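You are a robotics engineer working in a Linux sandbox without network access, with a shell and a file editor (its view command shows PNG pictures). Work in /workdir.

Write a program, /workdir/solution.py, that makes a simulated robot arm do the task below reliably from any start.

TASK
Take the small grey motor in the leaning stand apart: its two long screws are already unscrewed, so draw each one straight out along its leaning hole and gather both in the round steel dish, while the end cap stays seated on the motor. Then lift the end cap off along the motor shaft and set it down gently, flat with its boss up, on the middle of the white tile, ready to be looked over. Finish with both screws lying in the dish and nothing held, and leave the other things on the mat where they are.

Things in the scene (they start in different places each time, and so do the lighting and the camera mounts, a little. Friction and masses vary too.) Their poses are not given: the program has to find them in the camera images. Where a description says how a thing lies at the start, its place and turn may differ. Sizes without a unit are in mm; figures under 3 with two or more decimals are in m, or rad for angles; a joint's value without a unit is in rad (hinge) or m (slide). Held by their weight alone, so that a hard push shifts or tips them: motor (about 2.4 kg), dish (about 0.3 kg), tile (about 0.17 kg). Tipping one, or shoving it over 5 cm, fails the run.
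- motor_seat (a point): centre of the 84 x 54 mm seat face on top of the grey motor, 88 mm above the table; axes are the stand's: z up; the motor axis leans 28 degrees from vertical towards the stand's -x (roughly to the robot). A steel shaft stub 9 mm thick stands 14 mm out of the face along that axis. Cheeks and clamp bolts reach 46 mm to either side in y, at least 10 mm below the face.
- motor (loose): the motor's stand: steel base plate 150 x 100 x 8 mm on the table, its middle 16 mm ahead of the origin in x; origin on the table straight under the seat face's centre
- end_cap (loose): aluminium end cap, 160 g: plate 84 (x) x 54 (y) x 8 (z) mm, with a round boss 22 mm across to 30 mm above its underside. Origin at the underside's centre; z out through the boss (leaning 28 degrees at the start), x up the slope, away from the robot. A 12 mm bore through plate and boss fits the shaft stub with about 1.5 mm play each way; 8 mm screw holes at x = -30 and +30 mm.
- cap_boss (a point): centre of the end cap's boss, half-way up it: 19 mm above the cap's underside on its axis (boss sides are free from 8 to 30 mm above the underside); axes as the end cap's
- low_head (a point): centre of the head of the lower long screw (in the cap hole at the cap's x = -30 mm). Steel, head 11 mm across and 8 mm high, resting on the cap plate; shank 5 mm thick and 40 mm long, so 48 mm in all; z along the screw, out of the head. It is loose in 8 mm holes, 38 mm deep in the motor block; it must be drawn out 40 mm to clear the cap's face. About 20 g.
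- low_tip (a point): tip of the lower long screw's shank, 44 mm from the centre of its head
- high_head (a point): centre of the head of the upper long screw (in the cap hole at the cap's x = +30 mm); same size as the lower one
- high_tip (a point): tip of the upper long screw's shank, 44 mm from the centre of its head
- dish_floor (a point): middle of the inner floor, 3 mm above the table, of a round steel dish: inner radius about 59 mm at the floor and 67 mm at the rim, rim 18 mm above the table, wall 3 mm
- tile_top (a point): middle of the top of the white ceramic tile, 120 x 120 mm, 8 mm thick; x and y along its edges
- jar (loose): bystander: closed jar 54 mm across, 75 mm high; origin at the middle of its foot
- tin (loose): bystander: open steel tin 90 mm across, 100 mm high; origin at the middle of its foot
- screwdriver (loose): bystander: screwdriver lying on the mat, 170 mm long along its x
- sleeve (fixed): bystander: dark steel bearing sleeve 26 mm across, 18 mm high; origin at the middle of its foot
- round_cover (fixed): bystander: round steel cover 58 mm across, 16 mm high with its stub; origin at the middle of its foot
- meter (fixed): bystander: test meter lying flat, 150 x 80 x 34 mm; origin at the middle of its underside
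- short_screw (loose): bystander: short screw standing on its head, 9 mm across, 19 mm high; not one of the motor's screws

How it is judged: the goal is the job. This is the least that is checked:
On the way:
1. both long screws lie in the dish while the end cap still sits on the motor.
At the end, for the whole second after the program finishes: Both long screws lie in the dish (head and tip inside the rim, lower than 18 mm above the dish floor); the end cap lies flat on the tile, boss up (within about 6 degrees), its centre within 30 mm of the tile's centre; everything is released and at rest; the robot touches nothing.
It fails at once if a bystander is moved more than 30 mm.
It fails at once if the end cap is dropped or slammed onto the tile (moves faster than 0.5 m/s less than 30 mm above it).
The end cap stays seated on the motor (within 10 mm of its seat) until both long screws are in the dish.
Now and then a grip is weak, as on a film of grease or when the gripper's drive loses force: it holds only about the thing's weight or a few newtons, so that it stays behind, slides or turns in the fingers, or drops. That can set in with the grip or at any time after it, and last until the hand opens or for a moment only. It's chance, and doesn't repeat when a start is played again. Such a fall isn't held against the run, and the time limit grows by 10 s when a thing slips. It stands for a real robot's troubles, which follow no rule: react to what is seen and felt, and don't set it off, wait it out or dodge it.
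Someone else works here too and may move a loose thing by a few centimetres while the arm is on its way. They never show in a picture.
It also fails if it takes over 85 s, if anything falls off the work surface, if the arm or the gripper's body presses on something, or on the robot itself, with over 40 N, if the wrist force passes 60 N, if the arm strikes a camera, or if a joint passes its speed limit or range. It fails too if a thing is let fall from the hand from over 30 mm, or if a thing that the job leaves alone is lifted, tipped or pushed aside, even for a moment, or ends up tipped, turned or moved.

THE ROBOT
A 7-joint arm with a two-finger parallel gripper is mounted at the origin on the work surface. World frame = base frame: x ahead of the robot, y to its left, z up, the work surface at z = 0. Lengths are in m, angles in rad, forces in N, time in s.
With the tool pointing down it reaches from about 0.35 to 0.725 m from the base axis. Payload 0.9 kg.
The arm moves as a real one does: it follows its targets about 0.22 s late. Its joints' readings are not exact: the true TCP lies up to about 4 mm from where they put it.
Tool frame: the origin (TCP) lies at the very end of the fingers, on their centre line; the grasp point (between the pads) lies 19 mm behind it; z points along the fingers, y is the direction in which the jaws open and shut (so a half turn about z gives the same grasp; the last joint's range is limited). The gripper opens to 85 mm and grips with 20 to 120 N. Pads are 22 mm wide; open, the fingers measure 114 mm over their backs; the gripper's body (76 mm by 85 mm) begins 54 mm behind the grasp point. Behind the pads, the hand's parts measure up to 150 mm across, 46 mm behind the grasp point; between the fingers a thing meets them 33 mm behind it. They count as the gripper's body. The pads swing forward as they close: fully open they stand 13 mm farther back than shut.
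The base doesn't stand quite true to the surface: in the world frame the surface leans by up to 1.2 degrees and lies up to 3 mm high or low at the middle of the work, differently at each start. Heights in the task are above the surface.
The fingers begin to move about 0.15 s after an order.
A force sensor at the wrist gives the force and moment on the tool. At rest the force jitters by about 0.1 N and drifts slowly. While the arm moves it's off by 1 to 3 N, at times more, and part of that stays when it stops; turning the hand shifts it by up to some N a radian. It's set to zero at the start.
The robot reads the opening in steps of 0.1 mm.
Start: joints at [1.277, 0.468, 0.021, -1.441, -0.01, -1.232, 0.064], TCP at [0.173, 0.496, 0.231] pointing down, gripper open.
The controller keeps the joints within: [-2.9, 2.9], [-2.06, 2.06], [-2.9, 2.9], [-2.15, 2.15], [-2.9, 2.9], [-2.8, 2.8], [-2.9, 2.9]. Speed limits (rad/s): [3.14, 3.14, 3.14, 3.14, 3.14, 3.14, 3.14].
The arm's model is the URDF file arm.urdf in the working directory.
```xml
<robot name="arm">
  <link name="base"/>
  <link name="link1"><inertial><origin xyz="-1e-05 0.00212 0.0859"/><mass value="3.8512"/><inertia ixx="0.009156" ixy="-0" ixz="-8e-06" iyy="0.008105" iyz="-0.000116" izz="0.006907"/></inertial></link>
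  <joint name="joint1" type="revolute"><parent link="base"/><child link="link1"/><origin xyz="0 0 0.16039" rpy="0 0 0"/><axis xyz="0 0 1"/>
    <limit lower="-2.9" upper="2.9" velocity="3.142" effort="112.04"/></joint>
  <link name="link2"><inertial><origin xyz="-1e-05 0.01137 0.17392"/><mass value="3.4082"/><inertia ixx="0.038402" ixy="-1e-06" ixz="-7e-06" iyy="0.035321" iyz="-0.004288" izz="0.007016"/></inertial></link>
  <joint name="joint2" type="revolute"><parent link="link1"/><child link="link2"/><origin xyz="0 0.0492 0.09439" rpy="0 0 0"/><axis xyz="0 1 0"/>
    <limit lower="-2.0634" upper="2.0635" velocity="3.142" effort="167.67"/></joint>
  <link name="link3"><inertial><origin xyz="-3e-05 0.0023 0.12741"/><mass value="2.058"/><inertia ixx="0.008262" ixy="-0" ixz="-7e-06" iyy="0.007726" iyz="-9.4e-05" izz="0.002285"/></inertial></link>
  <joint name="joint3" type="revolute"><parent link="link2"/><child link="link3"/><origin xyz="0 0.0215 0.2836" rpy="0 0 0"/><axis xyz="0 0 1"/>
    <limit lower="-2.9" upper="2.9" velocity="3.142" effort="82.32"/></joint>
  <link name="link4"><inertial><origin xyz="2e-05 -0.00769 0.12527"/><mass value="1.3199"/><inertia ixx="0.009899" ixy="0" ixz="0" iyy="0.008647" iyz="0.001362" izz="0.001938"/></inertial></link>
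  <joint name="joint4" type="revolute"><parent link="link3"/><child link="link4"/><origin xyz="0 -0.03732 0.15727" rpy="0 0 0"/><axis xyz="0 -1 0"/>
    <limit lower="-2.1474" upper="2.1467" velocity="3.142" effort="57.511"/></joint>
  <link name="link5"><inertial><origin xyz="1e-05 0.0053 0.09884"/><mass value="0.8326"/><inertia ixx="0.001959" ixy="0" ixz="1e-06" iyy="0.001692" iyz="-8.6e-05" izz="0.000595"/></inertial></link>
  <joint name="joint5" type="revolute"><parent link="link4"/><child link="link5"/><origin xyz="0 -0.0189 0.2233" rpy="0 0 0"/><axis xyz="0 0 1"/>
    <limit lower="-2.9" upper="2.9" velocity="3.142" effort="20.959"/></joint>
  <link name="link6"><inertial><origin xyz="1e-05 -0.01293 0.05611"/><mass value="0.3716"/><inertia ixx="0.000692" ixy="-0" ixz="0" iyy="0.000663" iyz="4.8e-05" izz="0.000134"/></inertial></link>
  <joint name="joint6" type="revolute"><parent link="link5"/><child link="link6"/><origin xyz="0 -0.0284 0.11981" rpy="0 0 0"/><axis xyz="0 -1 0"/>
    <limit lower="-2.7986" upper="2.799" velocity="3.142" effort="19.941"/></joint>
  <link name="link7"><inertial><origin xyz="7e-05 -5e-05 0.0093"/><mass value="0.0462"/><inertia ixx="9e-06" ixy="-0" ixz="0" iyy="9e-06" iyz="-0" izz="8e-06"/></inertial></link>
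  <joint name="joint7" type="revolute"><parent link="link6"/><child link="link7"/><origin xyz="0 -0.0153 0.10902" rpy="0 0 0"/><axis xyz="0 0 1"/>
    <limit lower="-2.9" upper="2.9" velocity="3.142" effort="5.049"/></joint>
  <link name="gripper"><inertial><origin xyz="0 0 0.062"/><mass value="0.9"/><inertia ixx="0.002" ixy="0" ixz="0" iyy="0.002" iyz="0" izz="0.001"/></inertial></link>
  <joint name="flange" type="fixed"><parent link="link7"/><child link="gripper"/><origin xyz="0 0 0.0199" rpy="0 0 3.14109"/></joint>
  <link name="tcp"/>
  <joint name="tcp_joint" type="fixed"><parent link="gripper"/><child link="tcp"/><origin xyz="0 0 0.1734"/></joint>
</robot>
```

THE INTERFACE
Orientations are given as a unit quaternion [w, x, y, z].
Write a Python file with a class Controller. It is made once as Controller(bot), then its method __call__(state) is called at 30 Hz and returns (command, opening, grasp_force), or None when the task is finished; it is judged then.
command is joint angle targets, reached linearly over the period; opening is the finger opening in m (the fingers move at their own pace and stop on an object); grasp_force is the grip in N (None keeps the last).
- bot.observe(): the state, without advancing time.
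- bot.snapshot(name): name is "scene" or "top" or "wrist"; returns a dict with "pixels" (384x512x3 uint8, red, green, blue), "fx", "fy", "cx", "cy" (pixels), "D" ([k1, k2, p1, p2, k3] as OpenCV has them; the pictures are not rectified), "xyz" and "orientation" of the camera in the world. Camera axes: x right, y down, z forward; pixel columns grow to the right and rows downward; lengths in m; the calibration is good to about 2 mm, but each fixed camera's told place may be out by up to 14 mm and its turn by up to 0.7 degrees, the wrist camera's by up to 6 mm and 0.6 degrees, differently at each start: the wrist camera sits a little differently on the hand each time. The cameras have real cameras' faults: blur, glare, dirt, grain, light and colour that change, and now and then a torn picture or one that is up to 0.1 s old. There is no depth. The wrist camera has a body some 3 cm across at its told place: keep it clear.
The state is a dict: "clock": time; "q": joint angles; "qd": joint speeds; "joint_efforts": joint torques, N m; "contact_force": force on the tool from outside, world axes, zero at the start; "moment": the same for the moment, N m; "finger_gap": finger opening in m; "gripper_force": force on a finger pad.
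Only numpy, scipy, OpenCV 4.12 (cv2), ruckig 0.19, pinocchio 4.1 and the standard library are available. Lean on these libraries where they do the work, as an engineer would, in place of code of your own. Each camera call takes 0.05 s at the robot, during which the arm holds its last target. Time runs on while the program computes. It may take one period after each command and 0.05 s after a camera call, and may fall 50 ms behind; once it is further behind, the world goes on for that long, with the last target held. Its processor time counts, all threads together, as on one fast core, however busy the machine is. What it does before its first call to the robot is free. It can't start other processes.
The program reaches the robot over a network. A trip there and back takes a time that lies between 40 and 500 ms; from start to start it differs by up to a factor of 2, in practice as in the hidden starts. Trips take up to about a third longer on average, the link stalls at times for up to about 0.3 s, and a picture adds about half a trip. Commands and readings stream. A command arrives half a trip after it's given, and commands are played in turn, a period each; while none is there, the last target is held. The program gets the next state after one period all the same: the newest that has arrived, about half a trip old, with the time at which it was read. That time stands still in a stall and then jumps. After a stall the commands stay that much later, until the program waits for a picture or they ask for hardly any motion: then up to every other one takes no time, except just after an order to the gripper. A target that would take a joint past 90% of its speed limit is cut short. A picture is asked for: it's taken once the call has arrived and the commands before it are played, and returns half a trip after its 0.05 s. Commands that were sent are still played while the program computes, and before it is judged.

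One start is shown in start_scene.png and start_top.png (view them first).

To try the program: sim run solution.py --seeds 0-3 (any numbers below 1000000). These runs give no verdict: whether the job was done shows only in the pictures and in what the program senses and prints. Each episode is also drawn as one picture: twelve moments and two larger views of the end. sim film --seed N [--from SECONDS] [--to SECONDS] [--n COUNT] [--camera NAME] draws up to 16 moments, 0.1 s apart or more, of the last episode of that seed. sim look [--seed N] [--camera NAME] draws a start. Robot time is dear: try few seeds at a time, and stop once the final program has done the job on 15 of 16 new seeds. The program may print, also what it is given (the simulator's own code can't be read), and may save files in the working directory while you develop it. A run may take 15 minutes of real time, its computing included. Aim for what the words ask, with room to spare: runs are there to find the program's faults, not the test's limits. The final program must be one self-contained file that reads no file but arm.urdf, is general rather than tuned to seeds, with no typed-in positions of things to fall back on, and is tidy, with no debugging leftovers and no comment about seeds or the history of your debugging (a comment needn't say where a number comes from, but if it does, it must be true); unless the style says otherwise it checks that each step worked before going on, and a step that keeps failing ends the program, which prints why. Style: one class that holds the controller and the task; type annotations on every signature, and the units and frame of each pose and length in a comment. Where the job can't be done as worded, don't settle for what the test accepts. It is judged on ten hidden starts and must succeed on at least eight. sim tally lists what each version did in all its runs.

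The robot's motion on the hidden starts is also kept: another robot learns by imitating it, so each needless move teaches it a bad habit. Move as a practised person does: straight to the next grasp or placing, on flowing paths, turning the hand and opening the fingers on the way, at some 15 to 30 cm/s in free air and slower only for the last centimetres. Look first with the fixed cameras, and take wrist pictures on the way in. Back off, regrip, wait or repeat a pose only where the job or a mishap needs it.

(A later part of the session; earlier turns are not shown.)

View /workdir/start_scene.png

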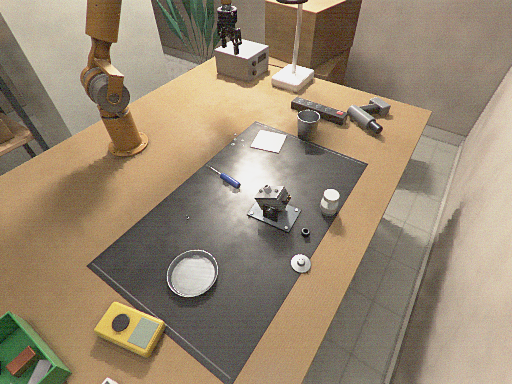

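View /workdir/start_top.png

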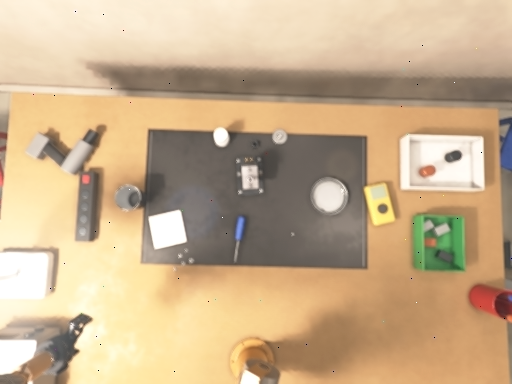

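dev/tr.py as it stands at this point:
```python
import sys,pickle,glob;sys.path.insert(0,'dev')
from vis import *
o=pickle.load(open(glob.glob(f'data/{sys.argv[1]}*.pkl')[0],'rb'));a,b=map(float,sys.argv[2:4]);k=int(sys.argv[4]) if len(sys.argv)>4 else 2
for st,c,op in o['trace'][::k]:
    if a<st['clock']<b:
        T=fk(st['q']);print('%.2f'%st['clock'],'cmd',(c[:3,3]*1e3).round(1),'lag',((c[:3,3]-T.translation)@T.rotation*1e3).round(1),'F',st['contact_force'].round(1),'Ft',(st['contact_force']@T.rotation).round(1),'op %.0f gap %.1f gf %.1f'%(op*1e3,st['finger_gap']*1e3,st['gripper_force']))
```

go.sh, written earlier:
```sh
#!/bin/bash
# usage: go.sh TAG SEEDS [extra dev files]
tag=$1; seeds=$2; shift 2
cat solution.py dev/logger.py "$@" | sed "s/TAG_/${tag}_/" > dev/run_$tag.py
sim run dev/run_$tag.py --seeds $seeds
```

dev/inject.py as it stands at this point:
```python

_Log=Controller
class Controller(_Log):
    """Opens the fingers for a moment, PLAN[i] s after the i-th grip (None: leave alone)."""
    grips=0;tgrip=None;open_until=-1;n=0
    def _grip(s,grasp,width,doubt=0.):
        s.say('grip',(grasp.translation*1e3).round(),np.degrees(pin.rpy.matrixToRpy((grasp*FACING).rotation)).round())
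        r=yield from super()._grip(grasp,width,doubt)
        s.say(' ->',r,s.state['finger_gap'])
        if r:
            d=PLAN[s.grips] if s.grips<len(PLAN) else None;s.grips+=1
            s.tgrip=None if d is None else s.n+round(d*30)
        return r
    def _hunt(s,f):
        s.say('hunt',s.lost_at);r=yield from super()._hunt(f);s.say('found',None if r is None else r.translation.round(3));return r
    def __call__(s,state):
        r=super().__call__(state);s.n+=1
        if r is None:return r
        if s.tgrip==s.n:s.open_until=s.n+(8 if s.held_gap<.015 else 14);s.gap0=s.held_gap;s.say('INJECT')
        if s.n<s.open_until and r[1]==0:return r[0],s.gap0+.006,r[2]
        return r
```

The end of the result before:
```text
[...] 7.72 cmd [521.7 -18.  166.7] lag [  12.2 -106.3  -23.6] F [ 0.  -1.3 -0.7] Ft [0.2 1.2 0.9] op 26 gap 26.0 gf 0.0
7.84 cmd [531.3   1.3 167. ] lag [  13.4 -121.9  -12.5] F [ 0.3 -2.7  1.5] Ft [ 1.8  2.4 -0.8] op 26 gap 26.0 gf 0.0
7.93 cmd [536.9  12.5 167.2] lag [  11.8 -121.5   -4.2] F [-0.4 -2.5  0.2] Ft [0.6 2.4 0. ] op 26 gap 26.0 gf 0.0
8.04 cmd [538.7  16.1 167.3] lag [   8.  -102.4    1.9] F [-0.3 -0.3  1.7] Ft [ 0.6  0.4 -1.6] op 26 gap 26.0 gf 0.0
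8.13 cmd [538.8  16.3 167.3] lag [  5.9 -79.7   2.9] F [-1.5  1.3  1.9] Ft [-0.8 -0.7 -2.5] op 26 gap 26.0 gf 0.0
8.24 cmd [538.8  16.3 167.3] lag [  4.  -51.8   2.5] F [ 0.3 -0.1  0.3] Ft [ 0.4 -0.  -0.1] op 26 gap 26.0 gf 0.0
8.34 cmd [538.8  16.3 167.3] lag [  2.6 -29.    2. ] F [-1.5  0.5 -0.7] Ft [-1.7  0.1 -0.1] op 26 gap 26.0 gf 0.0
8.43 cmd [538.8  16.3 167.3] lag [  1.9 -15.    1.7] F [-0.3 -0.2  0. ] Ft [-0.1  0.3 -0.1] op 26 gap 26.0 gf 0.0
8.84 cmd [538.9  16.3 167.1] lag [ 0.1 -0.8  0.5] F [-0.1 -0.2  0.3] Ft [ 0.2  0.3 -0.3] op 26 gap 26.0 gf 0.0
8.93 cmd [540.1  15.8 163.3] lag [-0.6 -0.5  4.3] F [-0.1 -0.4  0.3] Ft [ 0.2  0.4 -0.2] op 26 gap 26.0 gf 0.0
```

```bash
cd /workdir && python3 - <<'EOF'
s=open('dev/inject.py').read()
s=s.replace("d=PLAN[s.grips] if s.grips<len(PLAN) else None;s.grips+=1","P=PLAN if width<.015 else CAPPLAN;d=P.pop(0) if P else None")
open('dev/inject.py','w').write(s)
EOF
echo "PLAN=[None,2.9];CAPPLAN=[1.25]" > dev/plan.py; dev/go.sh i 16 dev/inject.py dev/plan.py
```

```text
seed 16: ran (38.64 s, 1.34 s of it while the program computed)
  peaks (forces smoothed over 0.04 s; joint_speed as a share of its limit): {'wrist_N': 16.51, 'joint_speed': 0.32}; upsets: ['dish was moved 20 mm at 7.4 s']
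  printed:
    4.0 motor True 0.93 [588.4 -40.9  89.8] [ -0.4  -0.1 -13.4]
    4.0 grip [558. -34.  85.] [ -1. -28. -13.]
    5.8  -> True 0.009167
    8.4 dish True 0.82 [583.5 294.5  -3.5]
    11.1 let go True
    13.6 motor True 0.94 [588.5 -40.9  89.9] [ -0.5  -0.1 -13.5]
    13.6 grip [610. -46. 113.] [ -1. -28. -13.]
    15.5  -> True 0.008652
    18.1 dish True 0.8 [582.8 296.3  -3.5]
    18.6 INJECT
    19.9 let go True
    22.4 motor True 0.93 [588.5 -41.   89.7] [ -0.6  -0.1 -13.5]
    22.4 home False 0.73 [100.2 164.1  89.7]
    22.4 grip [583. -40. 100.] [ -1. -28. -13.]
    24.2  -> True 0.020394
    25.5 INJECT
    26.3 tile True 0.96 [ 549.7 -218.1    1.9]
    26.3 held 0.17 [0. 0. 0.] 0.0
    The grip has slipped.
    26.6 hunt [ 0.51486255 -0.22019883  0.11608059]
    28.3 found [ 0.524 -0.201  0.012]
    28.3 home False 0.94 [-20.6  23.7   9.6]
    29.9 grip [ 525. -201.   28.] [ -1.   1. -21.]
    31.8  -> True 0.021012
    33.6 tile True 1.0 [ 549.6 -218.1    2. ]
    33.6 held 0.69 [0. 0. 0.] 0.0
    37.2 home True 0.72 [ 1.5 -1.  14. ]
    Done: both screws lie in the dish and the cap lies on the tile.
    file 0.5091_-0.0071
seed 16 drawn, picture: /workdir/pics/film_23_16.png
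1 run
```

View /workdir/pics/film_23_16.png

```bash
cd /workdir && python3 dev/tr.py i_0.5091 25 27.5 3;python3 dev/tr.py i_0.5091 29.8 38 4
```

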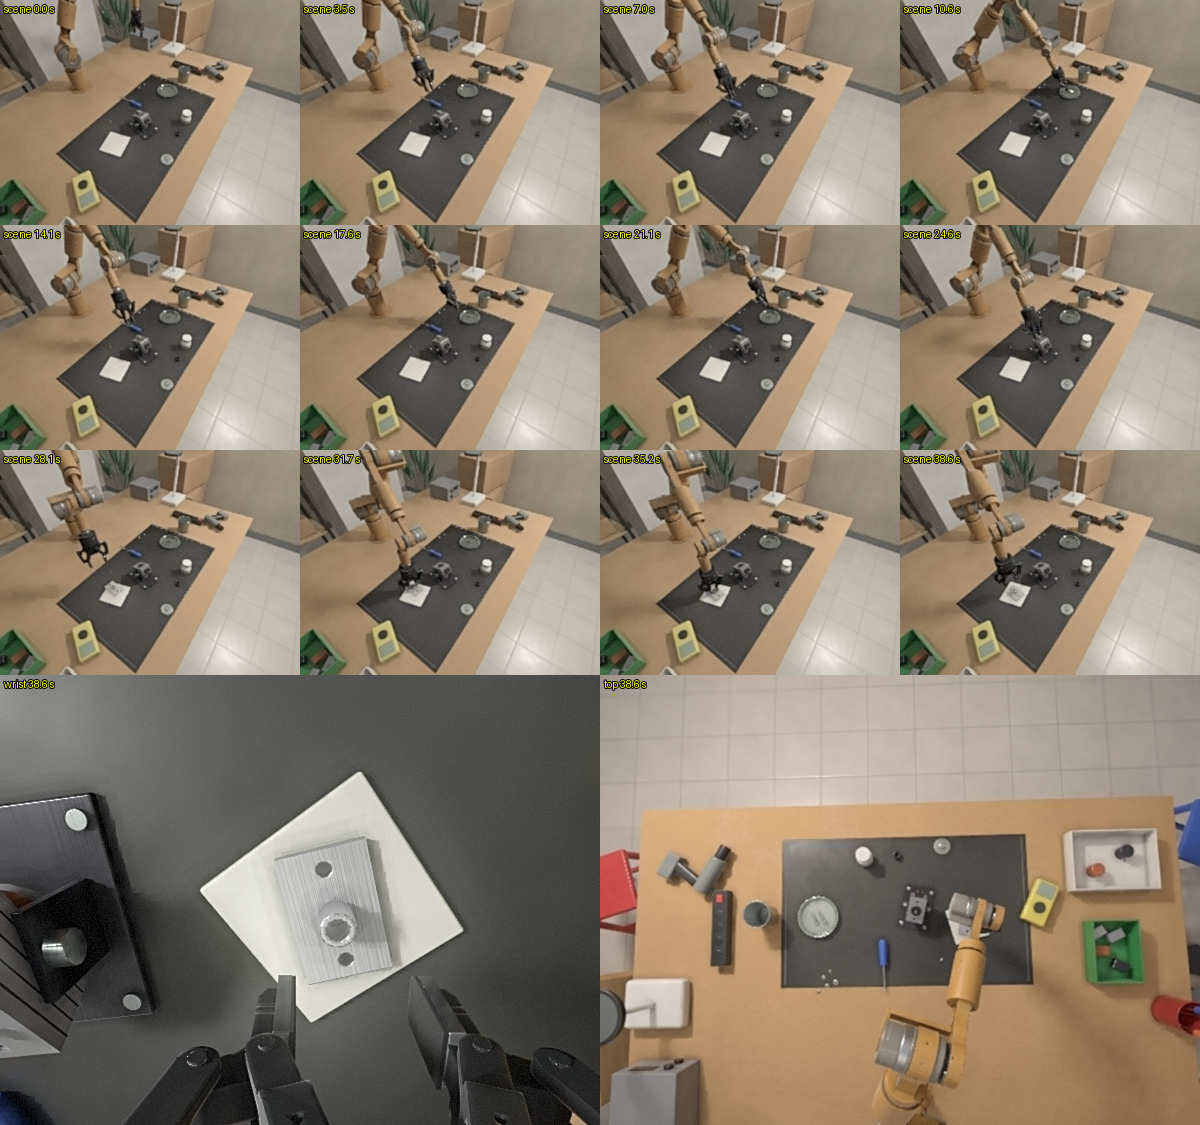

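```text
25.02 cmd [547.4 -61.8 150.6] lag [ -2.5  30.8 -35. ] F [-0.2 -0.1 -3.1] Ft [-1.6  0.1  2.7] op 0 gap 20.4 gf 26.6
25.12 cmd [542.2 -86.8 145.3] lag [ -4.8  55.2 -15.6] F [-0.2  1.1 -2.5] Ft [-1.6 -1.1  2. ] op 0 gap 20.4 gf 26.6
25.22 cmd [ 536.8 -113.3  139.3] lag [-6.2 76.6  2.9] F [-0.8  1.  -2.1] Ft [-1.9 -0.9  1.4] op 0 gap 20.4 gf 26.7
25.31 cmd [ 531.4 -139.8  133.3] lag [-5.1 92.5 14.6] F [-2.6  2.4 -2.4] Ft [-3.8 -1.8  0.8] op 0 gap 20.4 gf 26.7
25.42 cmd [ 526.  -166.3  127.4] lag [-4.5 99.3 20.5] F [-0.6 -0.7 -3.1] Ft [-1.6  0.7  2.7] op 0 gap 20.4 gf 26.6
25.51 cmd [ 520.9 -191.2  121.8] lag [ -4.9 102.6  24.8] F [-0.6  0.1 -2.2] Ft [-1.3  0.   1.9] op 0 gap 20.4 gf 26.6
25.61 cmd [ 517.1 -209.7  117.6] lag [-3.8 95.2 24.8] F [-1.2 -0.4  0.4] Ft [-1.   0.7 -0.7] op 0 gap 20.4 gf 26.6
25.72 cmd [ 515.2 -219.1  115.5] lag [-1.8 75.8 20.7] F [-1.3 -0.8  1.2] Ft [-0.9  1.1 -1.4] op 0 gap 20.4 gf 26.6
25.82 cmd [ 514.8 -221.2  115. ] lag [-0.6 52.2 15.2] F [-1.7  1.3 -1. ] Ft [-2.  -0.9  0.7] op 0 gap 25.0 gf 0.0
25.92 cmd [ 514.8 -221.3  115. ] lag [-0.3 30.2  9.9] F [-0.1  0.1 -1.2] Ft [-0.2 -0.1  1.2] op 0 gap 26.4 gf 0.0
26.02 cmd [ 514.8 -221.3  115. ] lag [ 0.1 13.9  6. ] F [-0.6 -0.7 -0.1] Ft [-0.4  0.8  0.1] op 0 gap 26.4 gf 0.0
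26.62 cmd [ 514.8 -221.2  114.9] lag [0.2 0.3 0.4] F [-0.6  0.4 -0.2] Ft [-0.7 -0.2  0.2] op 60 gap 0.0 gf 0.0
26.72 cmd [ 514.8 -221.2  117. ] lag [ 0.1  0.2 -1.8] F [-0.6  0.6 -0.1] Ft [-0.8 -0.4  0.1] op 60 gap 0.0 gf 0.0
26.82 cmd [ 514.8 -221.2  125.8] lag [  0.1   0.1 -10.7] F [-0.3  0.6  0.2] Ft [-0.5 -0.5 -0.2] op 60 gap 0.0 gf 0.0
26.92 cmd [ 514.8 -221.2  139.9] lag [  0.    0.  -24.9] F [-0.2  0.4  0. ] Ft [-0.3 -0.4 -0. ] op 60 gap 2.5 gf 0.0
27.02 cmd [ 514.1 -220.9  154. ] lag [ -0.5  -0.1 -38.5] F [-0.6  0.4 -0. ] Ft [-0.7 -0.3  0. ] op 60 gap 17.1 gf 0.0
27.12 cmd [ 508.8 -218.5  162.6] lag [ -5.7  -1.2 -43.4] F [-0.4  1.  -0.1] Ft [-0.6 -0.9  0.2] op 60 gap 32.0 gf 0.0
27.22 cmd [ 497.2 -213.3  164.1] lag [-18.4  -3.9 -33.7] F [-1.  -0.1 -0.5] Ft [-0.9  0.4  0.5] op 60 gap 47.0 gf 0.0
27.32 cmd [ 483.4 -207.1  163.5] lag [-33.6  -7.  -19.2] F [-1.1  1.4 -0.2] Ft [-1.3 -1.1  0.2] op 60 gap 59.6 gf 0.0
27.42 cmd [ 471.9 -201.9  162.9] lag [-44.3  -8.2  -7.5] F [-0.5  0.3  0.8] Ft [-0.5 -0.1 -0.8] op 60 gap 59.9 gf 0.0
30.06 cmd [ 507.9 -193.5  124.7] lag [-0.1 -0.   0.7] F [-0.4  0.4  0.3] Ft [-0.6 -0.2 -0.2] op 42 gap 42.0 gf 0.0
30.20 cmd [ 509.8 -194.3  117.5] lag [ 2.3 -0.1  7.7] F [-0.8  0.2  0. ] Ft [-0.8  0.1 -0. ] op 42 gap 42.0 gf 0.0
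30.32 cmd [ 514.8 -196.3   99. ] lag [ 8.  -0.1 25.8] F [-0.7  0.2  0.2] Ft [-0.7  0.1 -0.1] op 42 gap 42.0 gf 0.0
30.46 cmd [ 520.3 -198.5   78.7] lag [13.1 -0.2 43.3] F [-1.   0.5  1. ] Ft [-1.1 -0.1 -1. ] op 42 gap 42.0 gf 0.0
30.59 cmd [ 524.7 -200.3   61.3] lag [14.4 -0.2 49.3] F [-0.7 -1.   1.9] Ft [-0.3  1.2 -1.9] op 42 gap 42.0 gf 0.0
30.73 cmd [ 525.8 -200.8   51. ] lag [10.9 -0.2 42.1] F [-1.   0.2  0.9] Ft [-1.   0.2 -0.9] op 42 gap 42.0 gf 0.0
30.86 cmd [ 525.7 -200.9   44.4] lag [ 5.5 -0.1 30.2] F [-0.7 -1.2  0.1] Ft [-0.3  1.4 -0. ] op 42 gap 42.0 gf 0.0
30.99 cmd [ 525.6 -201.    37.9] lag [ 2.1 -0.  21.8] F [-1.2  0.1 -0.4] Ft [-1.2  0.3  0.4] op 42 gap 42.0 gf 0.0
31.12 cmd [ 525.5 -201.    31.4] lag [ 0.6  0.1 19.1] F [ 0.1  0.2 -0. ] Ft [-0.  -0.2  0. ] op 42 gap 42.0 gf 0.0
31.26 cmd [ 525.4 -201.1   27.9] lag [-0.   0.2 15.7] F [-0.3 -0.   0.5] Ft [-0.3  0.1 -0.5] op 42 gap 42.0 gf 0.0
31.39 cmd [ 525.4 -201.1   27.8] lag [-0.1  0.4  9. ] F [-1.2  1.3  0.4] Ft [-1.6 -0.8 -0.4] op 0 gap 42.0 gf 0.0
31.52 cmd [ 525.4 -201.1   27.8] lag [0.  0.5 3.2] F [-0.2  0.5 -0.6] Ft [-0.4 -0.4  0.6] op 0 gap 42.0 gf 0.0
31.66 cmd [ 525.4 -201.1   27.8] lag [0.  0.5 0.7] F [-0.4  0.2  0.5] Ft [-0.5 -0.1 -0.5] op 0 gap 36.0 gf 0.0
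31.80 cmd [ 525.4 -201.1   28.1] lag [-0.2  0.5  0.2] F [-0.7  0.7  7.6] Ft [-1.  -0.3 -7.5] op 0 gap 21.0 gf 24.9
31.93 cmd [ 525.6 -201.    35.6] lag [-0.2  0.5 -7.4] F [-1.1  1.2  8.6] Ft [-1.6 -0.6 -8.6] op 0 gap 21.0 gf 25.0
32.04 cmd [ 525.8 -200.8   54.8] lag [ -0.2   0.5 -26.6] F [-1.   1.2  8.5] Ft [-1.4 -0.7 -8.5] op 0 gap 21.0 gf 25.0
32.19 cmd [ 526.2 -200.6   76.1] lag [  0.1   0.5 -47.7] F [ 0.2 -0.3 -2. ] Ft [0.3 0.2 2. ] op 0 gap 21.0 gf 24.5
32.33 cmd [ 526.4 -200.5   97.4] lag [  3.    0.2 -59.3] F [-1.2  0.1 -2.5] Ft [-1.1  0.3  2.6] op 0 gap 21.0 gf 24.5
32.47 cmd [ 526.5 -200.4  119.4] lag [  0.6   0.2 -60. ] F [ 0.   1.4 -3.9] Ft [-0.4 -1.3  3.9] op 0 gap 21.0 gf 24.5
32.59 cmd [ 526.5 -200.4  143.3] lag [ -0.    0.2 -64. ] F [-1.6  1.5 -2.3] Ft [-2.  -0.9  2.4] op 0 gap 21.0 gf 24.5
32.73 cmd [ 526.1 -201.   156.8] lag [ -0.1   0.7 -56.3] F [ 0.   0.1 -2.8] Ft [ 0.  -0.2  2.8] op 0 gap 21.0 gf 24.5
32.86 cmd [ 524.5 -203.3  146.1] lag [ -0.4   2.7 -22.9] F [-2.1  0.3 -3.2] Ft [-2.   0.4  3.2] op 0 gap 21.0 gf 24.5
32.99 cmd [ 522.7 -206.   128.1] lag [-1.1  4.9 15.9] F [-1.5  0.9 -0. ] Ft [-1.7 -0.3  0. ] op 0 gap 21.0 gf 24.6
33.12 cmd [ 521.7 -207.4  118.7] lag [-2.1  5.3 31.9] F [-0.5  0.2 -0.8] Ft [-0.5  0.   0.8] op 0 gap 21.0 gf 24.6
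33.26 cmd [ 521.6 -207.5  117.9] lag [-3.1  3.2 25.4] F [-0.3  0.1 -2. ] Ft [-0.3 -0.   2. ] op 0 gap 21.0 gf 24.6
33.74 cmd [ 521.7 -207.5  117.6] lag [-0.1  0.2  0.9] F [-0.8  0.1 -1.6] Ft [-0.8  0.2  1.6] op 0 gap 21.0 gf 24.5
33.86 cmd [ 524.3 -208.5  110.9] lag [2.7 0.2 7.3] F [-0.7  0.2 -1.7] Ft [-0.7  0.1  1.7] op 0 gap 21.0 gf 24.5
34.00 cmd [ 531.  -211.    93.5] lag [ 9.8  0.2 24.4] F [-0.7  0.3 -1.6] Ft [-0.8 -0.1  1.6] op 0 gap 21.0 gf 24.5
34.14 cmd [ 538.4 -213.8   74.2] lag [17.   0.  40.9] F [-0.8  0.9 -1.6] Ft [-1.  -0.6  1.6] op 0 gap 21.0 gf 24.5
34.27 cmd [ 545.5 -216.5   55.6] lag [22.3 -0.4 48.8] F [-0.5  1.2 -1.6] Ft [-0.9 -0.9  1.6] op 0 gap 21.0 gf 24.5
34.40 cmd [ 549.3 -217.9   44. ] lag [18.8  0.4 43.8] F [-0.7  1.8 -1. ] Ft [-1.3 -1.4  1. ] op 0 gap 21.0 gf 24.5
34.53 cmd [ 549.6 -218.    37. ] lag [11.   0.2 32.5] F [-0.7  0.4 -2.9] Ft [-0.8 -0.1  2.9] op 0 gap 21.0 gf 24.5
34.65 cmd [ 549.6 -218.    30.9] lag [ 5.3  0.1 24.3] F [-0.3  1.  -2.4] Ft [-0.6 -0.8  2.4] op 0 gap 21.0 gf 24.5
34.81 cmd [ 549.6 -218.    28.4] lag [ 1.4  0.  14.3] F [-1.4  1.3 -1.5] Ft [-1.7 -0.8  1.5] op 0 gap 21.0 gf 24.5
34.90 cmd [ 549.6 -218.    27.6] lag [ 0.2  0.  10.4] F [-1.2  1.  -1.2] Ft [-1.5 -0.5  1.2] op 0 gap 21.0 gf 24.5
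35.07 cmd [ 549.6 -218.    26.8] lag [-1.4  0.1  5.2] F [-1.  -0.4 -1.8] Ft [-0.8  0.8  1.8] op 0 gap 21.0 gf 24.5
35.20 cmd [ 549.6 -218.    26. ] lag [-1.6  0.1  3.9] F [-0.8  0.9 -1.8] Ft [-1.  -0.6  1.8] op 0 gap 21.0 gf 24.5
35.33 cmd [ 549.6 -218.    25.2] lag [-1.1  0.1  3.6] F [-0.4  0.5  0.6] Ft [-0.6 -0.3 -0.6] op 0 gap 21.0 gf 24.7
35.48 cmd [ 549.6 -218.    24.9] lag [-1.2  0.1  3.6] F [-1.   1.9  6.4] Ft [-1.6 -1.4 -6.4] op 45 gap 21.0 gf 25.2
35.60 cmd [ 549.6 -218.    24.9] lag [-1.3  0.1  3.4] F [-2.3  2.7 11.3] Ft [ -3.1  -1.7 -11.3] op 45 gap 21.0 gf 25.6
35.73 cmd [ 549.6 -218.    24.9] lag [-1.5  0.   3.4] F [-3.2  3.2 15.6] Ft [ -4.1  -1.8 -15.6] op 45 gap 21.0 gf 25.9
35.87 cmd [ 549.6 -218.    24.9] lag [-1.7  0.   2.2] F [ 0.4 -0.1  1. ] Ft [ 0.4 -0.1 -1. ] op 45 gap 28.1 gf 0.0
36.01 cmd [ 549.6 -218.    29.4] lag [-0.1 -0.  -4.6] F [-0.6  0.2  0.2] Ft [-0.6  0.  -0.2] op 45 gap 44.9 gf 0.0
36.13 cmd [ 549.6 -218.    46.4] lag [ -0.1  -0.  -21.7] F [-0.6  0.3  0.3] Ft [-0.7 -0.1 -0.3] op 45 gap 45.0 gf 0.0
36.27 cmd [ 549.6 -218.    67.5] lag [ -0.1  -0.  -42.9] F [-0.6  0.2  0.3] Ft [-0.6  0.  -0.3] op 45 gap 45.0 gf 0.0
36.40 cmd [ 549.6 -218.    88.5] lag [  1.7  -0.1 -62.2] F [ 0.4  1.2 -1.2] Ft [-0.1 -1.3  1.2] op 45 gap 45.0 gf 0.0
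36.53 cmd [ 549.6 -218.   102.6] lag [  2.1  -0.2 -62. ] F [-2.3  1.3  0.3] Ft [-2.6 -0.4 -0.3] op 45 gap 45.0 gf 0.0
36.67 cmd [ 549.6 -218.   104.9] lag [  0.3  -0.3 -42.7] F [-0.   1.1 -0.6] Ft [-0.4 -1.   0.6] op 45 gap 45.0 gf 0.0
36.80 cmd [ 549.6 -218.   104.9] lag [ -0.   -0.4 -22.2] F [-0.6  0.1  0.4] Ft [-0.6  0.1 -0.4] op 45 gap 45.0 gf 0.0
36.93 cmd [ 549.6 -218.   104.9] lag [-0.4 -0.3 -7.4] F [-0.7 -0.  -0.2] Ft [-0.6  0.3  0.2] op 45 gap 45.0 gf 0.0
```

```bash
cd /workdir && echo "PLAN=[None,0.62];CAPPLAN=[0.8]" > dev/plan.py; dev/go.sh i 17-18 dev/inject.py dev/plan.py
```

```text
seed 17: ran (65.93 s, 5.23 s of it while the program computed)
  peaks (forces smoothed over 0.04 s; joint_speed as a share of its limit): {'wrist_N': 18.5, 'joint_speed': 0.39}
  printed:
    3.9 motor True 0.97 [614.5 -85.1  87.2] [  0.6  -0.2 -13.7]
    3.9 grip [584. -78.  82.] [  1. -28. -14.]
    5.7  -> True 0.008652
    7.9 dish True 0.82 [ 547.9 -276.9   -7. ]
    10.2 let go True
    12.1 motor True 1.0 [614.6 -85.1  86.7] [  0.7  -0.2 -13.7]
    12.1 grip [636. -91. 110.] [  1. -28. -14.]
    14.0  -> True 0.008652
    14.6 INJECT
    The grip has slipped.
    17.1 motor True 1.0 [614.6 -85.1  87. ] [  0.7  -0.2 -13.6]
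    17.1 hunt [ 0.5649652  -0.13910675  0.15032879]
    18.3 dish True 0.73 [ 546.8 -278.9   -7.1]
    20.2 dish True 0.76 [ 546.4 -278.2   -7.5]
    22.4 found [ 0.488 -0.056 -0.001]
    24.6 grip [514. -63.   4.] [  0. -20. -14.]
    28.4  -> True 0.009064
    The grip has slipped.
    30.9 motor True 1.0 [614.6 -85.1  86.7] [  0.8  -0.2 -13.7]
    30.9 hunt [ 0.50364873 -0.06051594  0.03305026]
    32.4 found [ 0.486 -0.058 -0.001]
    34.6 grip [513. -66.   4.] [  0. -20. -19.]
    38.4  -> True 0.009064
    40.9 dish True 0.87 [ 547.3 -276.7   -6.7]
    42.9 let go False
    42.9 hunt [ 0.54057924 -0.29012571 -0.00669028]
    44.6 dish True 0.83 [ 547.  -276.8   -6.9]
    44.6 found [ 0.547 -0.277 -0.007]
    47.0 motor True 0.99 [614.6 -85.   86.8] [  0.7  -0.3 -13.5]
    47.0 home False 0.25 [ 108.3 -384.9   86.8]
    47.0 grip [609. -84.  97.] [  1. -28. -14.]
    48.9  -> True 0.020394
    49.7 INJECT
    The grip has slipped.
    50.9 hunt [0.55679779 0.13908415 0.13452982]
    54.3 found [ 0.558 -0.026  0.008]
    54.3 home False 0.9 [  43.1 -335.9    7.9]
    56.1 grip [556. -26.  21.] [  0.  -9. -13.]
    58.1  -> True 0.021012
    61.1 tile True 1.0 [580.3 295.1   3.1]
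    61.1 held 0.74 [0. 0. 0.] 0.0
    64.4 home True 0.83 [ 2.1  0.2 12.2]
    Done: both screws lie in the dish and the cap lies on the tile.
    file 0.5282_0.0006
seed 18: ran (60.23 s, 2.43 s of it while the program computed)
  peaks (forces smoothed over 0.04 s; joint_speed as a share of its limit): {'wrist_N': 16.96, 'joint_speed': 0.39}; upsets: ['dish was moved 35 mm at 7.4 s']
  printed:
    4.0 motor True 0.79 [640.7  21.4  92.9] [  0.2  -0.1 -17.5]
    4.0 grip [610.  31.  87.] [  0. -28. -18.]
    5.7  -> True 0.007931
    8.0 dish True 0.77 [ 618.5 -240.8   -1.7]
    10.5 let go True
    12.7 motor True 0.83 [640.4  21.   91.7] [  0.5  -0.3 -17.5]
    12.7 grip [660.  14. 114.] [  1. -28. -18.]
    14.6  -> True 0.008343
    15.2 INJECT
    The grip has slipped.
    17.3 motor True 0.95 [639.9  21.   89.4] [  0.5  -1.1 -17.5]
    17.3 hunt [ 0.61200006 -0.03206386  0.1620908 ]
    18.6 found [0.555 0.048 0.002]
    20.9 grip [582.  37.   7.] [  0. -20. -21.]
    24.1  -> True 0.008549
    26.7 dish True 0.74 [ 617.8 -241.1   -2.1]
    28.6 let go True
    31.0 motor True 0.93 [639.8  19.1  89.7] [  0.4  -1.3 -15.7]
    31.0 home False 0.35 [  64.8 -282.2   89.7]
    31.0 grip [634.  21. 100.] [  1. -29. -16.]
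    32.9  -> True 0.020394
    33.6 INJECT
    The grip has slipped.
    34.7 hunt [0.59509327 0.23075584 0.12913817]
    36.6 found [0.52  0.092 0.018]
    36.6 home False 0.84 [ -65.3 -229.    18.4]
    38.5 grip [522.  95.  36.] [2. 5. 9.]
    The grip missed.
    42.9  -> False 0.004738
    42.9 hunt [0.51967046 0.09201649 0.01835774]
    44.9 found [0.521 0.095 0.021]
    44.9 home False 0.72 [ -64.4 -225.8   21. ]
    46.4 grip [522.  95.  36.] [3. 5. 9.]
    The grip missed.
    50.8  -> False 0.004738
    50.8 hunt [0.52111633 0.0950757  0.02096311]
    52.8 found [0.521 0.095 0.021]
    52.8 home False 0.7 [ -64.5 -226.    21. ]
    54.4 grip [522.  95.  35.] [2. 3. 9.]
    The grip missed.
    58.8  -> False 0.0058709999999999995
    Stopped: couldn't get the cap onto the tile.
    file 0.5024_-0.0168
seed 17 drawn, picture: /workdir/pics/film_25_17.png
seed 18 drawn, picture: /workdir/pics/film_25_18.png
2 run
```

View /workdir/pics/film_25_18.png

View /workdir/pics/film_25_17.png

```bash
cd /workdir && cat dev/showall.py; python3 dev/tr.py i_0.5282 26 29.6 3; echo; python3 dev/tr.py i_0.5024 39.5 43 4; sim tally | tail -3
```

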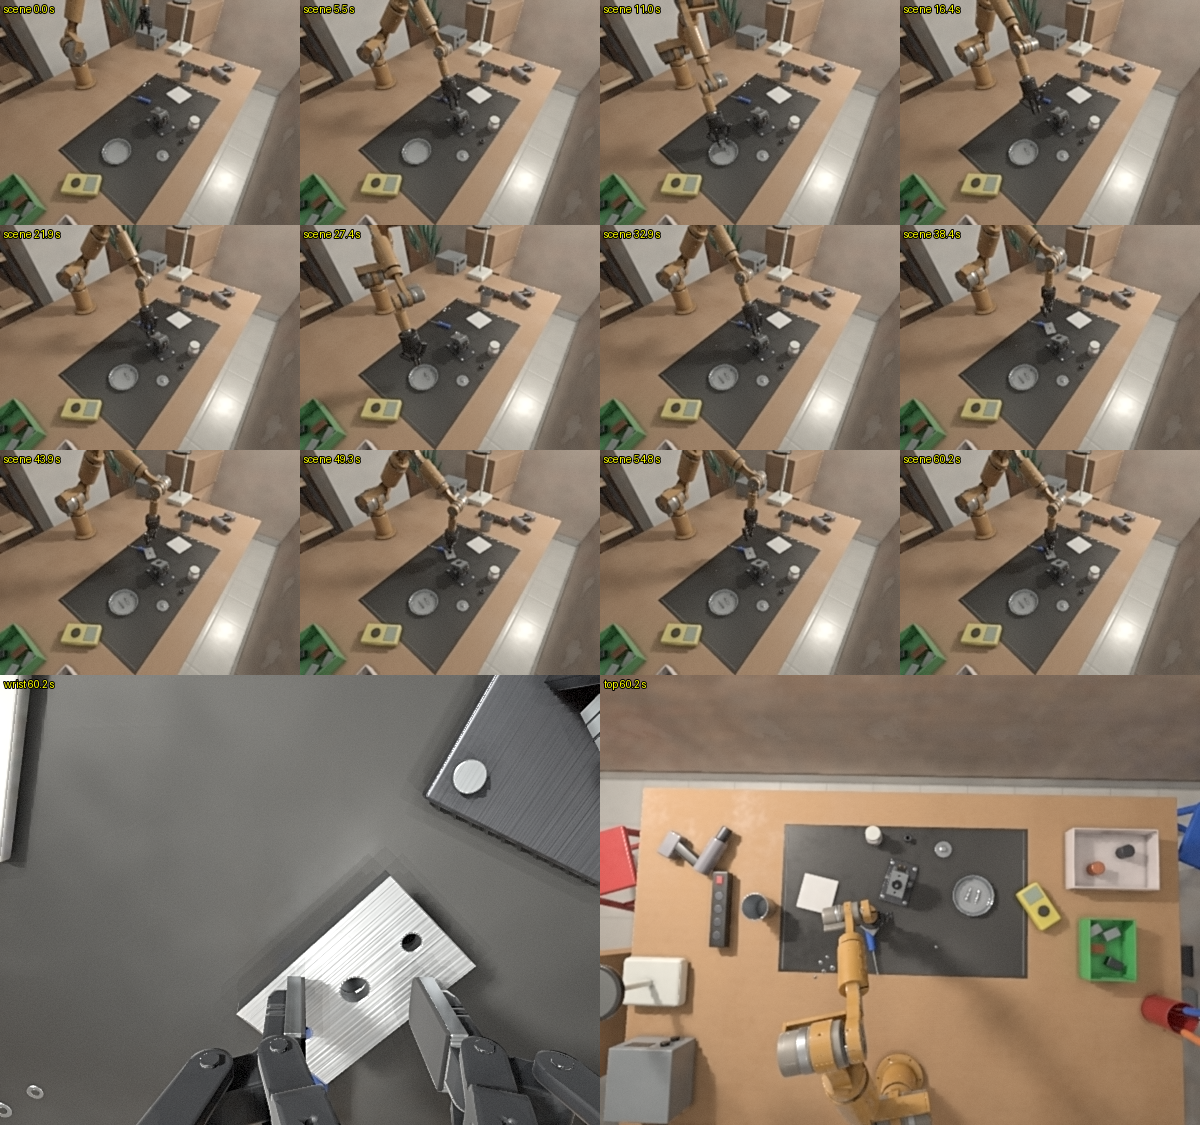

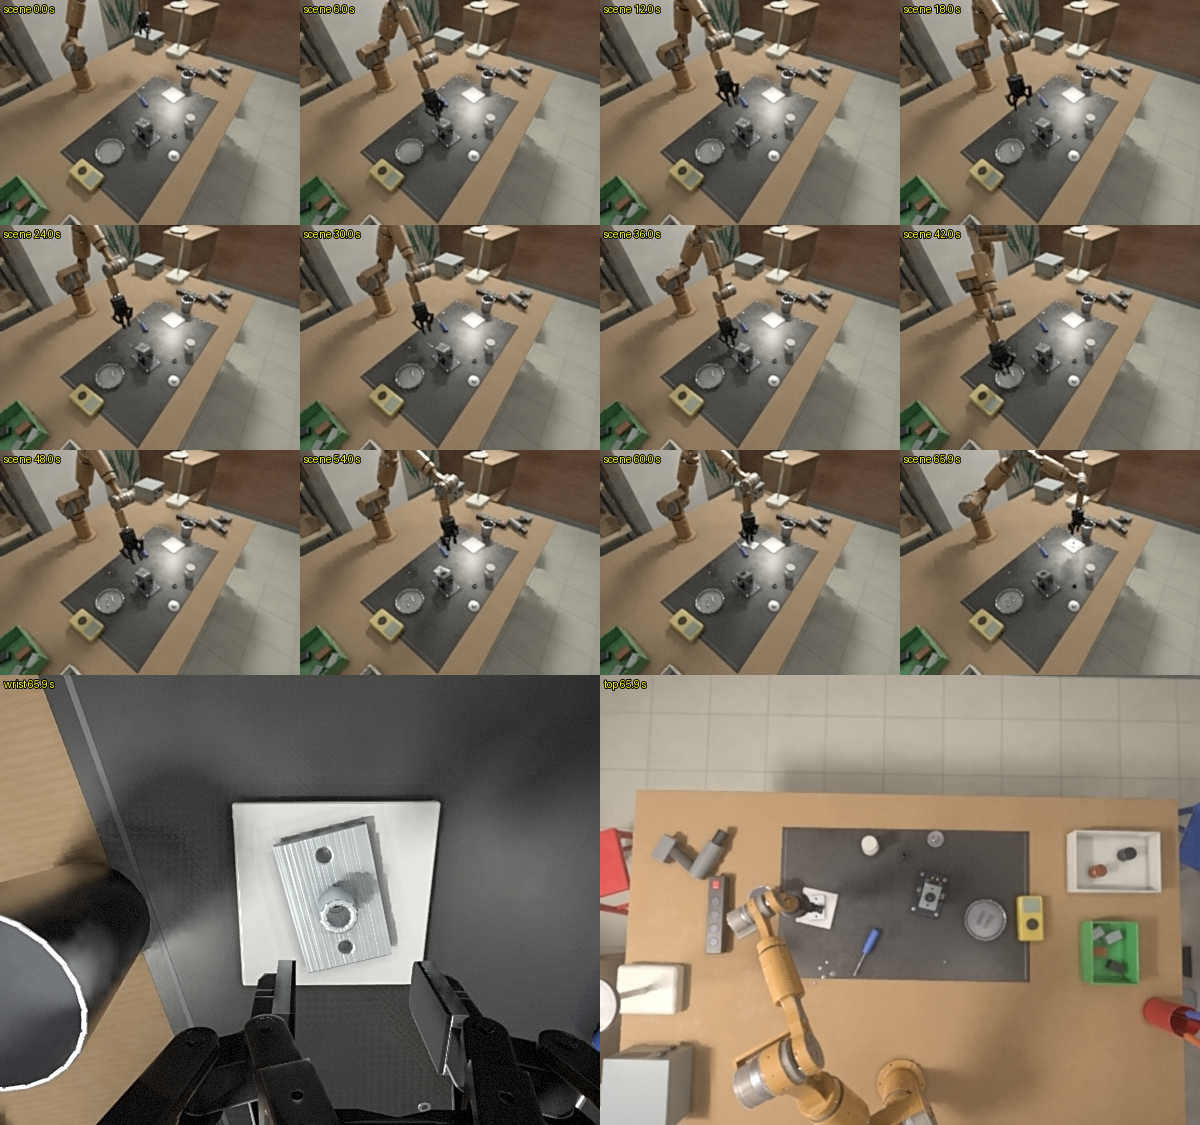

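```text
import sys,pickle,glob,cv2,numpy as np
o=pickle.load(open(glob.glob(f'data/{sys.argv[1]}*.pkl')[0],'rb'));rows=[]
a,b=(map(float,sys.argv[2:4]) if len(sys.argv)>2 else (2,99))
for i,s in enumerate(o['snaps']):
    if a<s['state']['clock']<b:
        im=s['shot']['pixels'][:,:,::-1].copy();cv2.putText(im,'%d: %.1f'%(i,s['state']['clock']),(5,20),0,.7,(0,255,255),2);rows.append(im)
rows+=[rows[0]*0]*(-len(rows)%4)
cv2.imwrite(sys.argv[4] if len(sys.argv)>4 else 'pics/v.png',np.vstack([np.hstack(rows[i:i+4]) for i in range(0,len(rows),4)]))
26.01 cmd [514.4 -63.3   9.4] lag [ 0.1 -0.1  5.3] F [ 0.5 -0.2  0.5] Ft [ 0.7  0.1 -0.3] op 22 gap 22.0 gf 0.0
26.11 cmd [514.4 -63.3   8.8] lag [-0.2 -0.2  3. ] F [ 0.7 -0.4 -0.2] Ft [0.7 0.2 0.5] op 22 gap 22.0 gf 0.0
26.20 cmd [514.4 -63.3   8.2] lag [-0.5 -0.2  2.4] F [ 0.7 -0.1  0.3] Ft [ 0.7 -0.1 -0. ] op 22 gap 22.0 gf 0.0
26.31 cmd [514.4 -63.3   7.6] lag [-0.7 -0.1  2.2] F [0.4 0.1 0.5] Ft [ 0.5 -0.2 -0.3] op 22 gap 22.0 gf 0.0
26.40 cmd [514.4 -63.3   7. ] lag [-0.8 -0.1  2.2] F [ 0.3 -0.2  0.3] Ft [ 0.4  0.1 -0.1] op 22 gap 22.0 gf 0.0
26.49 cmd [514.4 -63.3   6.4] lag [-0.9 -0.   2.1] F [0.1 0.3 0.6] Ft [ 0.2 -0.3 -0.5] op 22 gap 22.0 gf 0.0
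26.61 cmd [514.4 -63.3   5.8] lag [-1.  0.  2.] F [0.7 0.3 0.6] Ft [ 0.8 -0.4 -0.4] op 22 gap 22.0 gf 0.0
26.71 cmd [514.4 -63.3   5.2] lag [-1.1  0.1  2. ] F [0.5 0.2 0.6] Ft [ 0.6 -0.3 -0.4] op 22 gap 22.0 gf 0.0
26.80 cmd [514.4 -63.3   4.6] lag [-1.2  0.1  2. ] F [0.7 0.  0.5] Ft [ 0.8 -0.2 -0.2] op 22 gap 22.0 gf 0.0
26.91 cmd [514.4 -63.3   4. ] lag [-1.3  0.1  1.9] F [0.2 0.2 0.4] Ft [ 0.3 -0.2 -0.3] op 22 gap 22.0 gf 0.0
27.00 cmd [514.4 -63.3   3.4] lag [-1.4  0.2  2. ] F [ 0.5 -0.2  0.7] Ft [ 0.8  0.1 -0.5] op 22 gap 22.0 gf 0.0
27.10 cmd [514.4 -63.3   2.8] lag [-1.5  0.2  2. ] F [ 0.4 -0.4  0.3] Ft [ 0.5  0.3 -0.1] op 22 gap 22.0 gf 0.0
27.21 cmd [514.4 -63.3   2.2] lag [-1.6  0.2  2. ] F [ 0.2 -0.2  0.5] Ft [ 0.4  0.2 -0.4] op 22 gap 22.0 gf 0.0
27.31 cmd [514.4 -63.3   1.6] lag [-1.8  0.3  2. ] F [ 0.2 -0.2  0.3] Ft [ 0.4  0.1 -0.2] op 22 gap 22.0 gf 0.0
27.41 cmd [514.4 -63.3   1. ] lag [-1.9  0.3  2.1] F [ 0.3 -0.4  0.7] Ft [ 0.6  0.4 -0.6] op 22 gap 22.0 gf 0.0
27.51 cmd [514.4 -63.3   0.4] lag [-1.7  0.2  2.1] F [0.6 0.4 1.7] Ft [ 1.1 -0.6 -1.4] op 22 gap 22.0 gf 0.6
27.61 cmd [514.4 -63.3   0.1] lag [-1.8  0.2  2. ] F [-0.5  0.7  5.8] Ft [ 1.3 -0.5 -5.7] op 22 gap 22.0 gf 2.7
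27.71 cmd [514.5 -63.3   1. ] lag [-1.5  0.2  1. ] F [-2.8  1.6 11.1] Ft [  1.   -0.8 -11.5] op 22 gap 22.0 gf 5.4
27.81 cmd [514.8 -63.2   3.6] lag [-0.3  0.  -1.6] F [-4.6  2.2 16.6] Ft [  1.   -1.1 -17.3] op 22 gap 22.0 gf 7.9
27.90 cmd [514.8 -63.2   4.4] lag [ 0.  -0.  -2.4] F [-5.2  2.5 17.9] Ft [  0.8  -1.2 -18.7] op 22 gap 22.0 gf 8.7
28.01 cmd [514.8 -63.2   4.4] lag [ 0.  -0.  -2.4] F [-5.3  2.5 18. ] Ft [  0.8  -1.1 -18.8] op 22 gap 22.0 gf 8.7
28.11 cmd [514.8 -63.2   4.4] lag [ 0.  -0.  -2.3] F [-4.8  1.9 15.1] Ft [  0.4  -0.7 -16. ] op 0 gap 22.0 gf 7.4
28.20 cmd [514.8 -63.2   4.4] lag [ 0.   0.  -2.1] F [-2.2  0.9 10.2] Ft [  1.3  -0.4 -10.4] op 0 gap 22.0 gf 5.0
28.31 cmd [514.8 -63.2   4.4] lag [ 0.   0.  -2.1] F [-1.4  0.3  8.7] Ft [ 1.7  0.  -8.6] op 0 gap 22.0 gf 4.1
28.41 cmd [514.8 -63.2   4.4] lag [-0.2  0.1 -1.9] F [0.2 1.  7.7] Ft [ 2.6 -1.  -7.3] op 0 gap 11.2 gf 3.8
28.51 cmd [514.5 -63.1   5.4] lag [-0.2 -0.1 -2.9] F [-1.4 -3.7  9.3] Ft [ 2.8  3.9 -8.9] op 0 gap 9.0 gf 29.3
28.61 cmd [512.2 -62.5  11.8] lag [-0.2  0.  -9.7] F [-0.4 -0.5  8.9] Ft [ 2.8  0.6 -8.4] op 0 gap 9.0 gf 29.0
28.71 cmd [507.6 -61.3  24.9] lag [ -0.2   0.1 -23.6] F [ 0.3 -0.3  7.7] Ft [ 3.   0.2 -7.1] op 0 gap 10.4 gf 8.5
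28.81 cmd [502.3 -60.   39.8] lag [  0.5   0.1 -38.7] F [ 0.7 -1.1  0.3] Ft [1.  0.9 0.1] op 0 gap 10.9 gf 0.6
28.91 cmd [497.  -58.7  54.8] lag [  1.9  -0.1 -49.1] F [0.4 0.6 0. ] Ft [ 0.2 -0.6  0.1] op 0 gap 10.8 gf 0.5
29.01 cmd [493.6 -57.8  67. ] lag [  2.1  -0.5 -49.6] F [1.4 1.3 1.7] Ft [ 1.5 -1.6 -1.3] op 0 gap 0.4 gf 0.0
29.11 cmd [493.  -57.7  70. ] lag [  1.5  -0.3 -37.7] F [-0.8 -0.4 -0.9] Ft [-0.9  0.6  0.7] op 0 gap 0.0 gf 0.0
29.21 cmd [492.9 -57.6  70.3] lag [  1.    0.  -22.7] F [0.9 1.3 1. ] Ft [ 0.9 -1.5 -0.7] op 26 gap 0.0 gf 0.0
29.29 cmd [491.5 -57.3  74.3] lag [  0.1   0.1 -16.1] F [-0.4  1.4  0.6] Ft [-0.5 -1.3 -0.8] op 26 gap 0.0 gf 0.0
29.29 cmd [487.4 -56.3  85.6] lag [  0.2   0.1 -28.2] F [-0.4  1.4  0.6] Ft [-0.5 -1.3 -0.8] op 26 gap 0.0 gf 0.0
29.51 cmd [482.2 -54.9 100.4] lag [ -0.    0.2 -33.4] F [ 0.  -0.1  1. ] Ft [ 0.4  0.1 -0.9] op 26 gap 10.8 gf 0.0

39.53 cmd [523.   94.4  45.8] lag [ 2.  -0.5 19.4] F [ 1.2 -0.2 -0.1] Ft [ 1.1  0.4 -0. ] op 42 gap 42.0 gf 0.0
39.67 cmd [522.4  94.5  39.3] lag [-1.2 -0.1 18.2] F [0.6 0.6 0.1] Ft [ 0.7 -0.5 -0.2] op 42 gap 42.0 gf 0.0
39.81 cmd [522.   94.6  35.7] lag [-1.7 -0.2 15. ] F [ 0.2 -0.   0. ] Ft [ 0.2  0.1 -0. ] op 42 gap 42.0 gf 0.0
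39.94 cmd [522.   94.6  35.7] lag [-0.8 -0.5  7.9] F [ 0.9 -0.7  0.7] Ft [ 0.7  0.8 -0.8] op 0 gap 42.0 gf 0.0
40.08 cmd [522.   94.6  35.7] lag [-0.2 -0.7  2.5] F [ 0.6 -0.4 -0.3] Ft [0.6 0.5 0.2] op 0 gap 42.0 gf 0.0
40.21 cmd [522.   94.6  35.7] lag [-0.2 -0.7  0.7] F [ 0.4 -0.4  0. ] Ft [ 0.3  0.4 -0.1] op 0 gap 31.2 gf 0.0
40.34 cmd [522.   94.6  35.7] lag [-0.2 -0.7  0.4] F [ 0.4  0.1 -0.1] Ft [ 0.4 -0.   0.1] op 0 gap 11.2 gf 0.0
40.48 cmd [522.   94.6  35.7] lag [-0.1 -0.4  0.2] F [ 0.4 -0.  -0. ] Ft [ 0.4  0.1 -0. ] op 0 gap 0.0 gf 0.0
40.61 cmd [522.   94.6  35.7] lag [-0.1 -0.1  0.1] F [0.4 0.4 0.1] Ft [ 0.5 -0.4 -0.1] op 0 gap 0.0 gf 0.0
40.73 cmd [522.   94.6  35.7] lag [-0.1  0.1  0. ] F [0.4 0.1 0.1] Ft [ 0.4 -0.1 -0.2] op 0 gap 0.0 gf 0.0
40.88 cmd [522.   94.6  35.7] lag [-0.   0.2 -0. ] F [0.5 0.2 0. ] Ft [ 0.6 -0.1 -0.1] op 0 gap 0.0 gf 0.0
41.01 cmd [522.   94.6  35.7] lag [-0.   0.2 -0. ] F [ 0.3 -0.  -0. ] Ft [ 0.3  0.1 -0. ] op 0 gap 0.0 gf 0.0
41.14 cmd [522.   94.6  35.7] lag [-0.   0.2 -0. ] F [ 0.5 -0.  -0.1] Ft [0.5 0.1 0. ] op 42 gap 0.0 gf 0.0
41.27 cmd [522.   94.6  35.7] lag [-0.   0.2 -0. ] F [ 0.5 -0.  -0. ] Ft [0.5 0.1 0. ] op 42 gap 0.0 gf 0.0
41.41 cmd [522.   94.6  35.7] lag [-0.   0.2 -0. ] F [0.3 0.1 0.1] Ft [ 0.3 -0.  -0.1] op 0 gap 10.8 gf 0.0
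41.54 cmd [522.   94.6  35.7] lag [-0.   0.2 -0. ] F [ 0.3  0.1 -0. ] Ft [ 0.4 -0.1 -0. ] op 0 gap 30.8 gf 0.0
41.67 cmd [522.   94.6  35.7] lag [-0.   0.2 -0. ] F [ 0.4  0.  -0.1] Ft [0.4 0.  0.1] op 0 gap 36.0 gf 0.0
41.81 cmd [522.   94.6  35.7] lag [-0.   0.2 -0. ] F [ 0.4  0.1 -0.1] Ft [ 0.4 -0.   0.1] op 0 gap 16.2 gf 0.0
41.92 cmd [522.   94.6  35.7] lag [-0.   0.2 -0. ] F [ 0.4  0.1 -0.1] Ft [ 0.4 -0.   0.1] op 0 gap 0.4 gf 0.0
42.07 cmd [522.   94.6  35.7] lag [-0.   0.2 -0. ] F [ 0.5  0.1 -0. ] Ft [ 0.5  0.  -0. ] op 0 gap 0.0 gf 0.0
42.21 cmd [522.   94.6  35.7] lag [-0.   0.2 -0. ] F [0.5 0.1 0. ] Ft [ 0.5  0.  -0.1] op 0 gap 0.0 gf 0.0
42.34 cmd [522.   94.6  35.7] lag [-0.   0.2 -0. ] F [0.4 0.1 0. ] Ft [ 0.4 -0.  -0.1] op 0 gap 0.0 gf 0.0
42.47 cmd [522.   94.6  35.7] lag [-0.   0.2 -0. ] F [ 0.4  0.1 -0. ] Ft [ 0.4 -0.1 -0. ] op 0 gap 0.0 gf 0.0
42.60 cmd [522.   94.6  35.7] lag [-0.   0.2 -0. ] F [0.4 0.1 0. ] Ft [ 0.4  0.  -0. ] op 42 gap 0.0 gf 0.0
42.74 cmd [522.   94.6  35.7] lag [-0.   0.2 -0. ] F [ 0.4  0.1 -0.1] Ft [ 0.4 -0.1  0.1] op 42 gap 0.0 gf 0.0
42.87 cmd [522.   94.6  35.7] lag [-0.   0.2 -0.1] F [ 0.3  0.  -0. ] Ft [ 0.3  0.  -0. ] op 60 gap 4.7 gf 0.0
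version 10, dev/run_i.py: 1 runs, on seeds 16; peak wrist force 16 N, highest fall 85 mm, largest shift of a thing to be left alone 0 mm
version 11, dev/run_i.py: 2 runs, on seeds 17-18; peak wrist force 18 N, highest fall 94 mm, largest shift of a thing to be left alone 2 mm
The program as it stands hasn't run.
```

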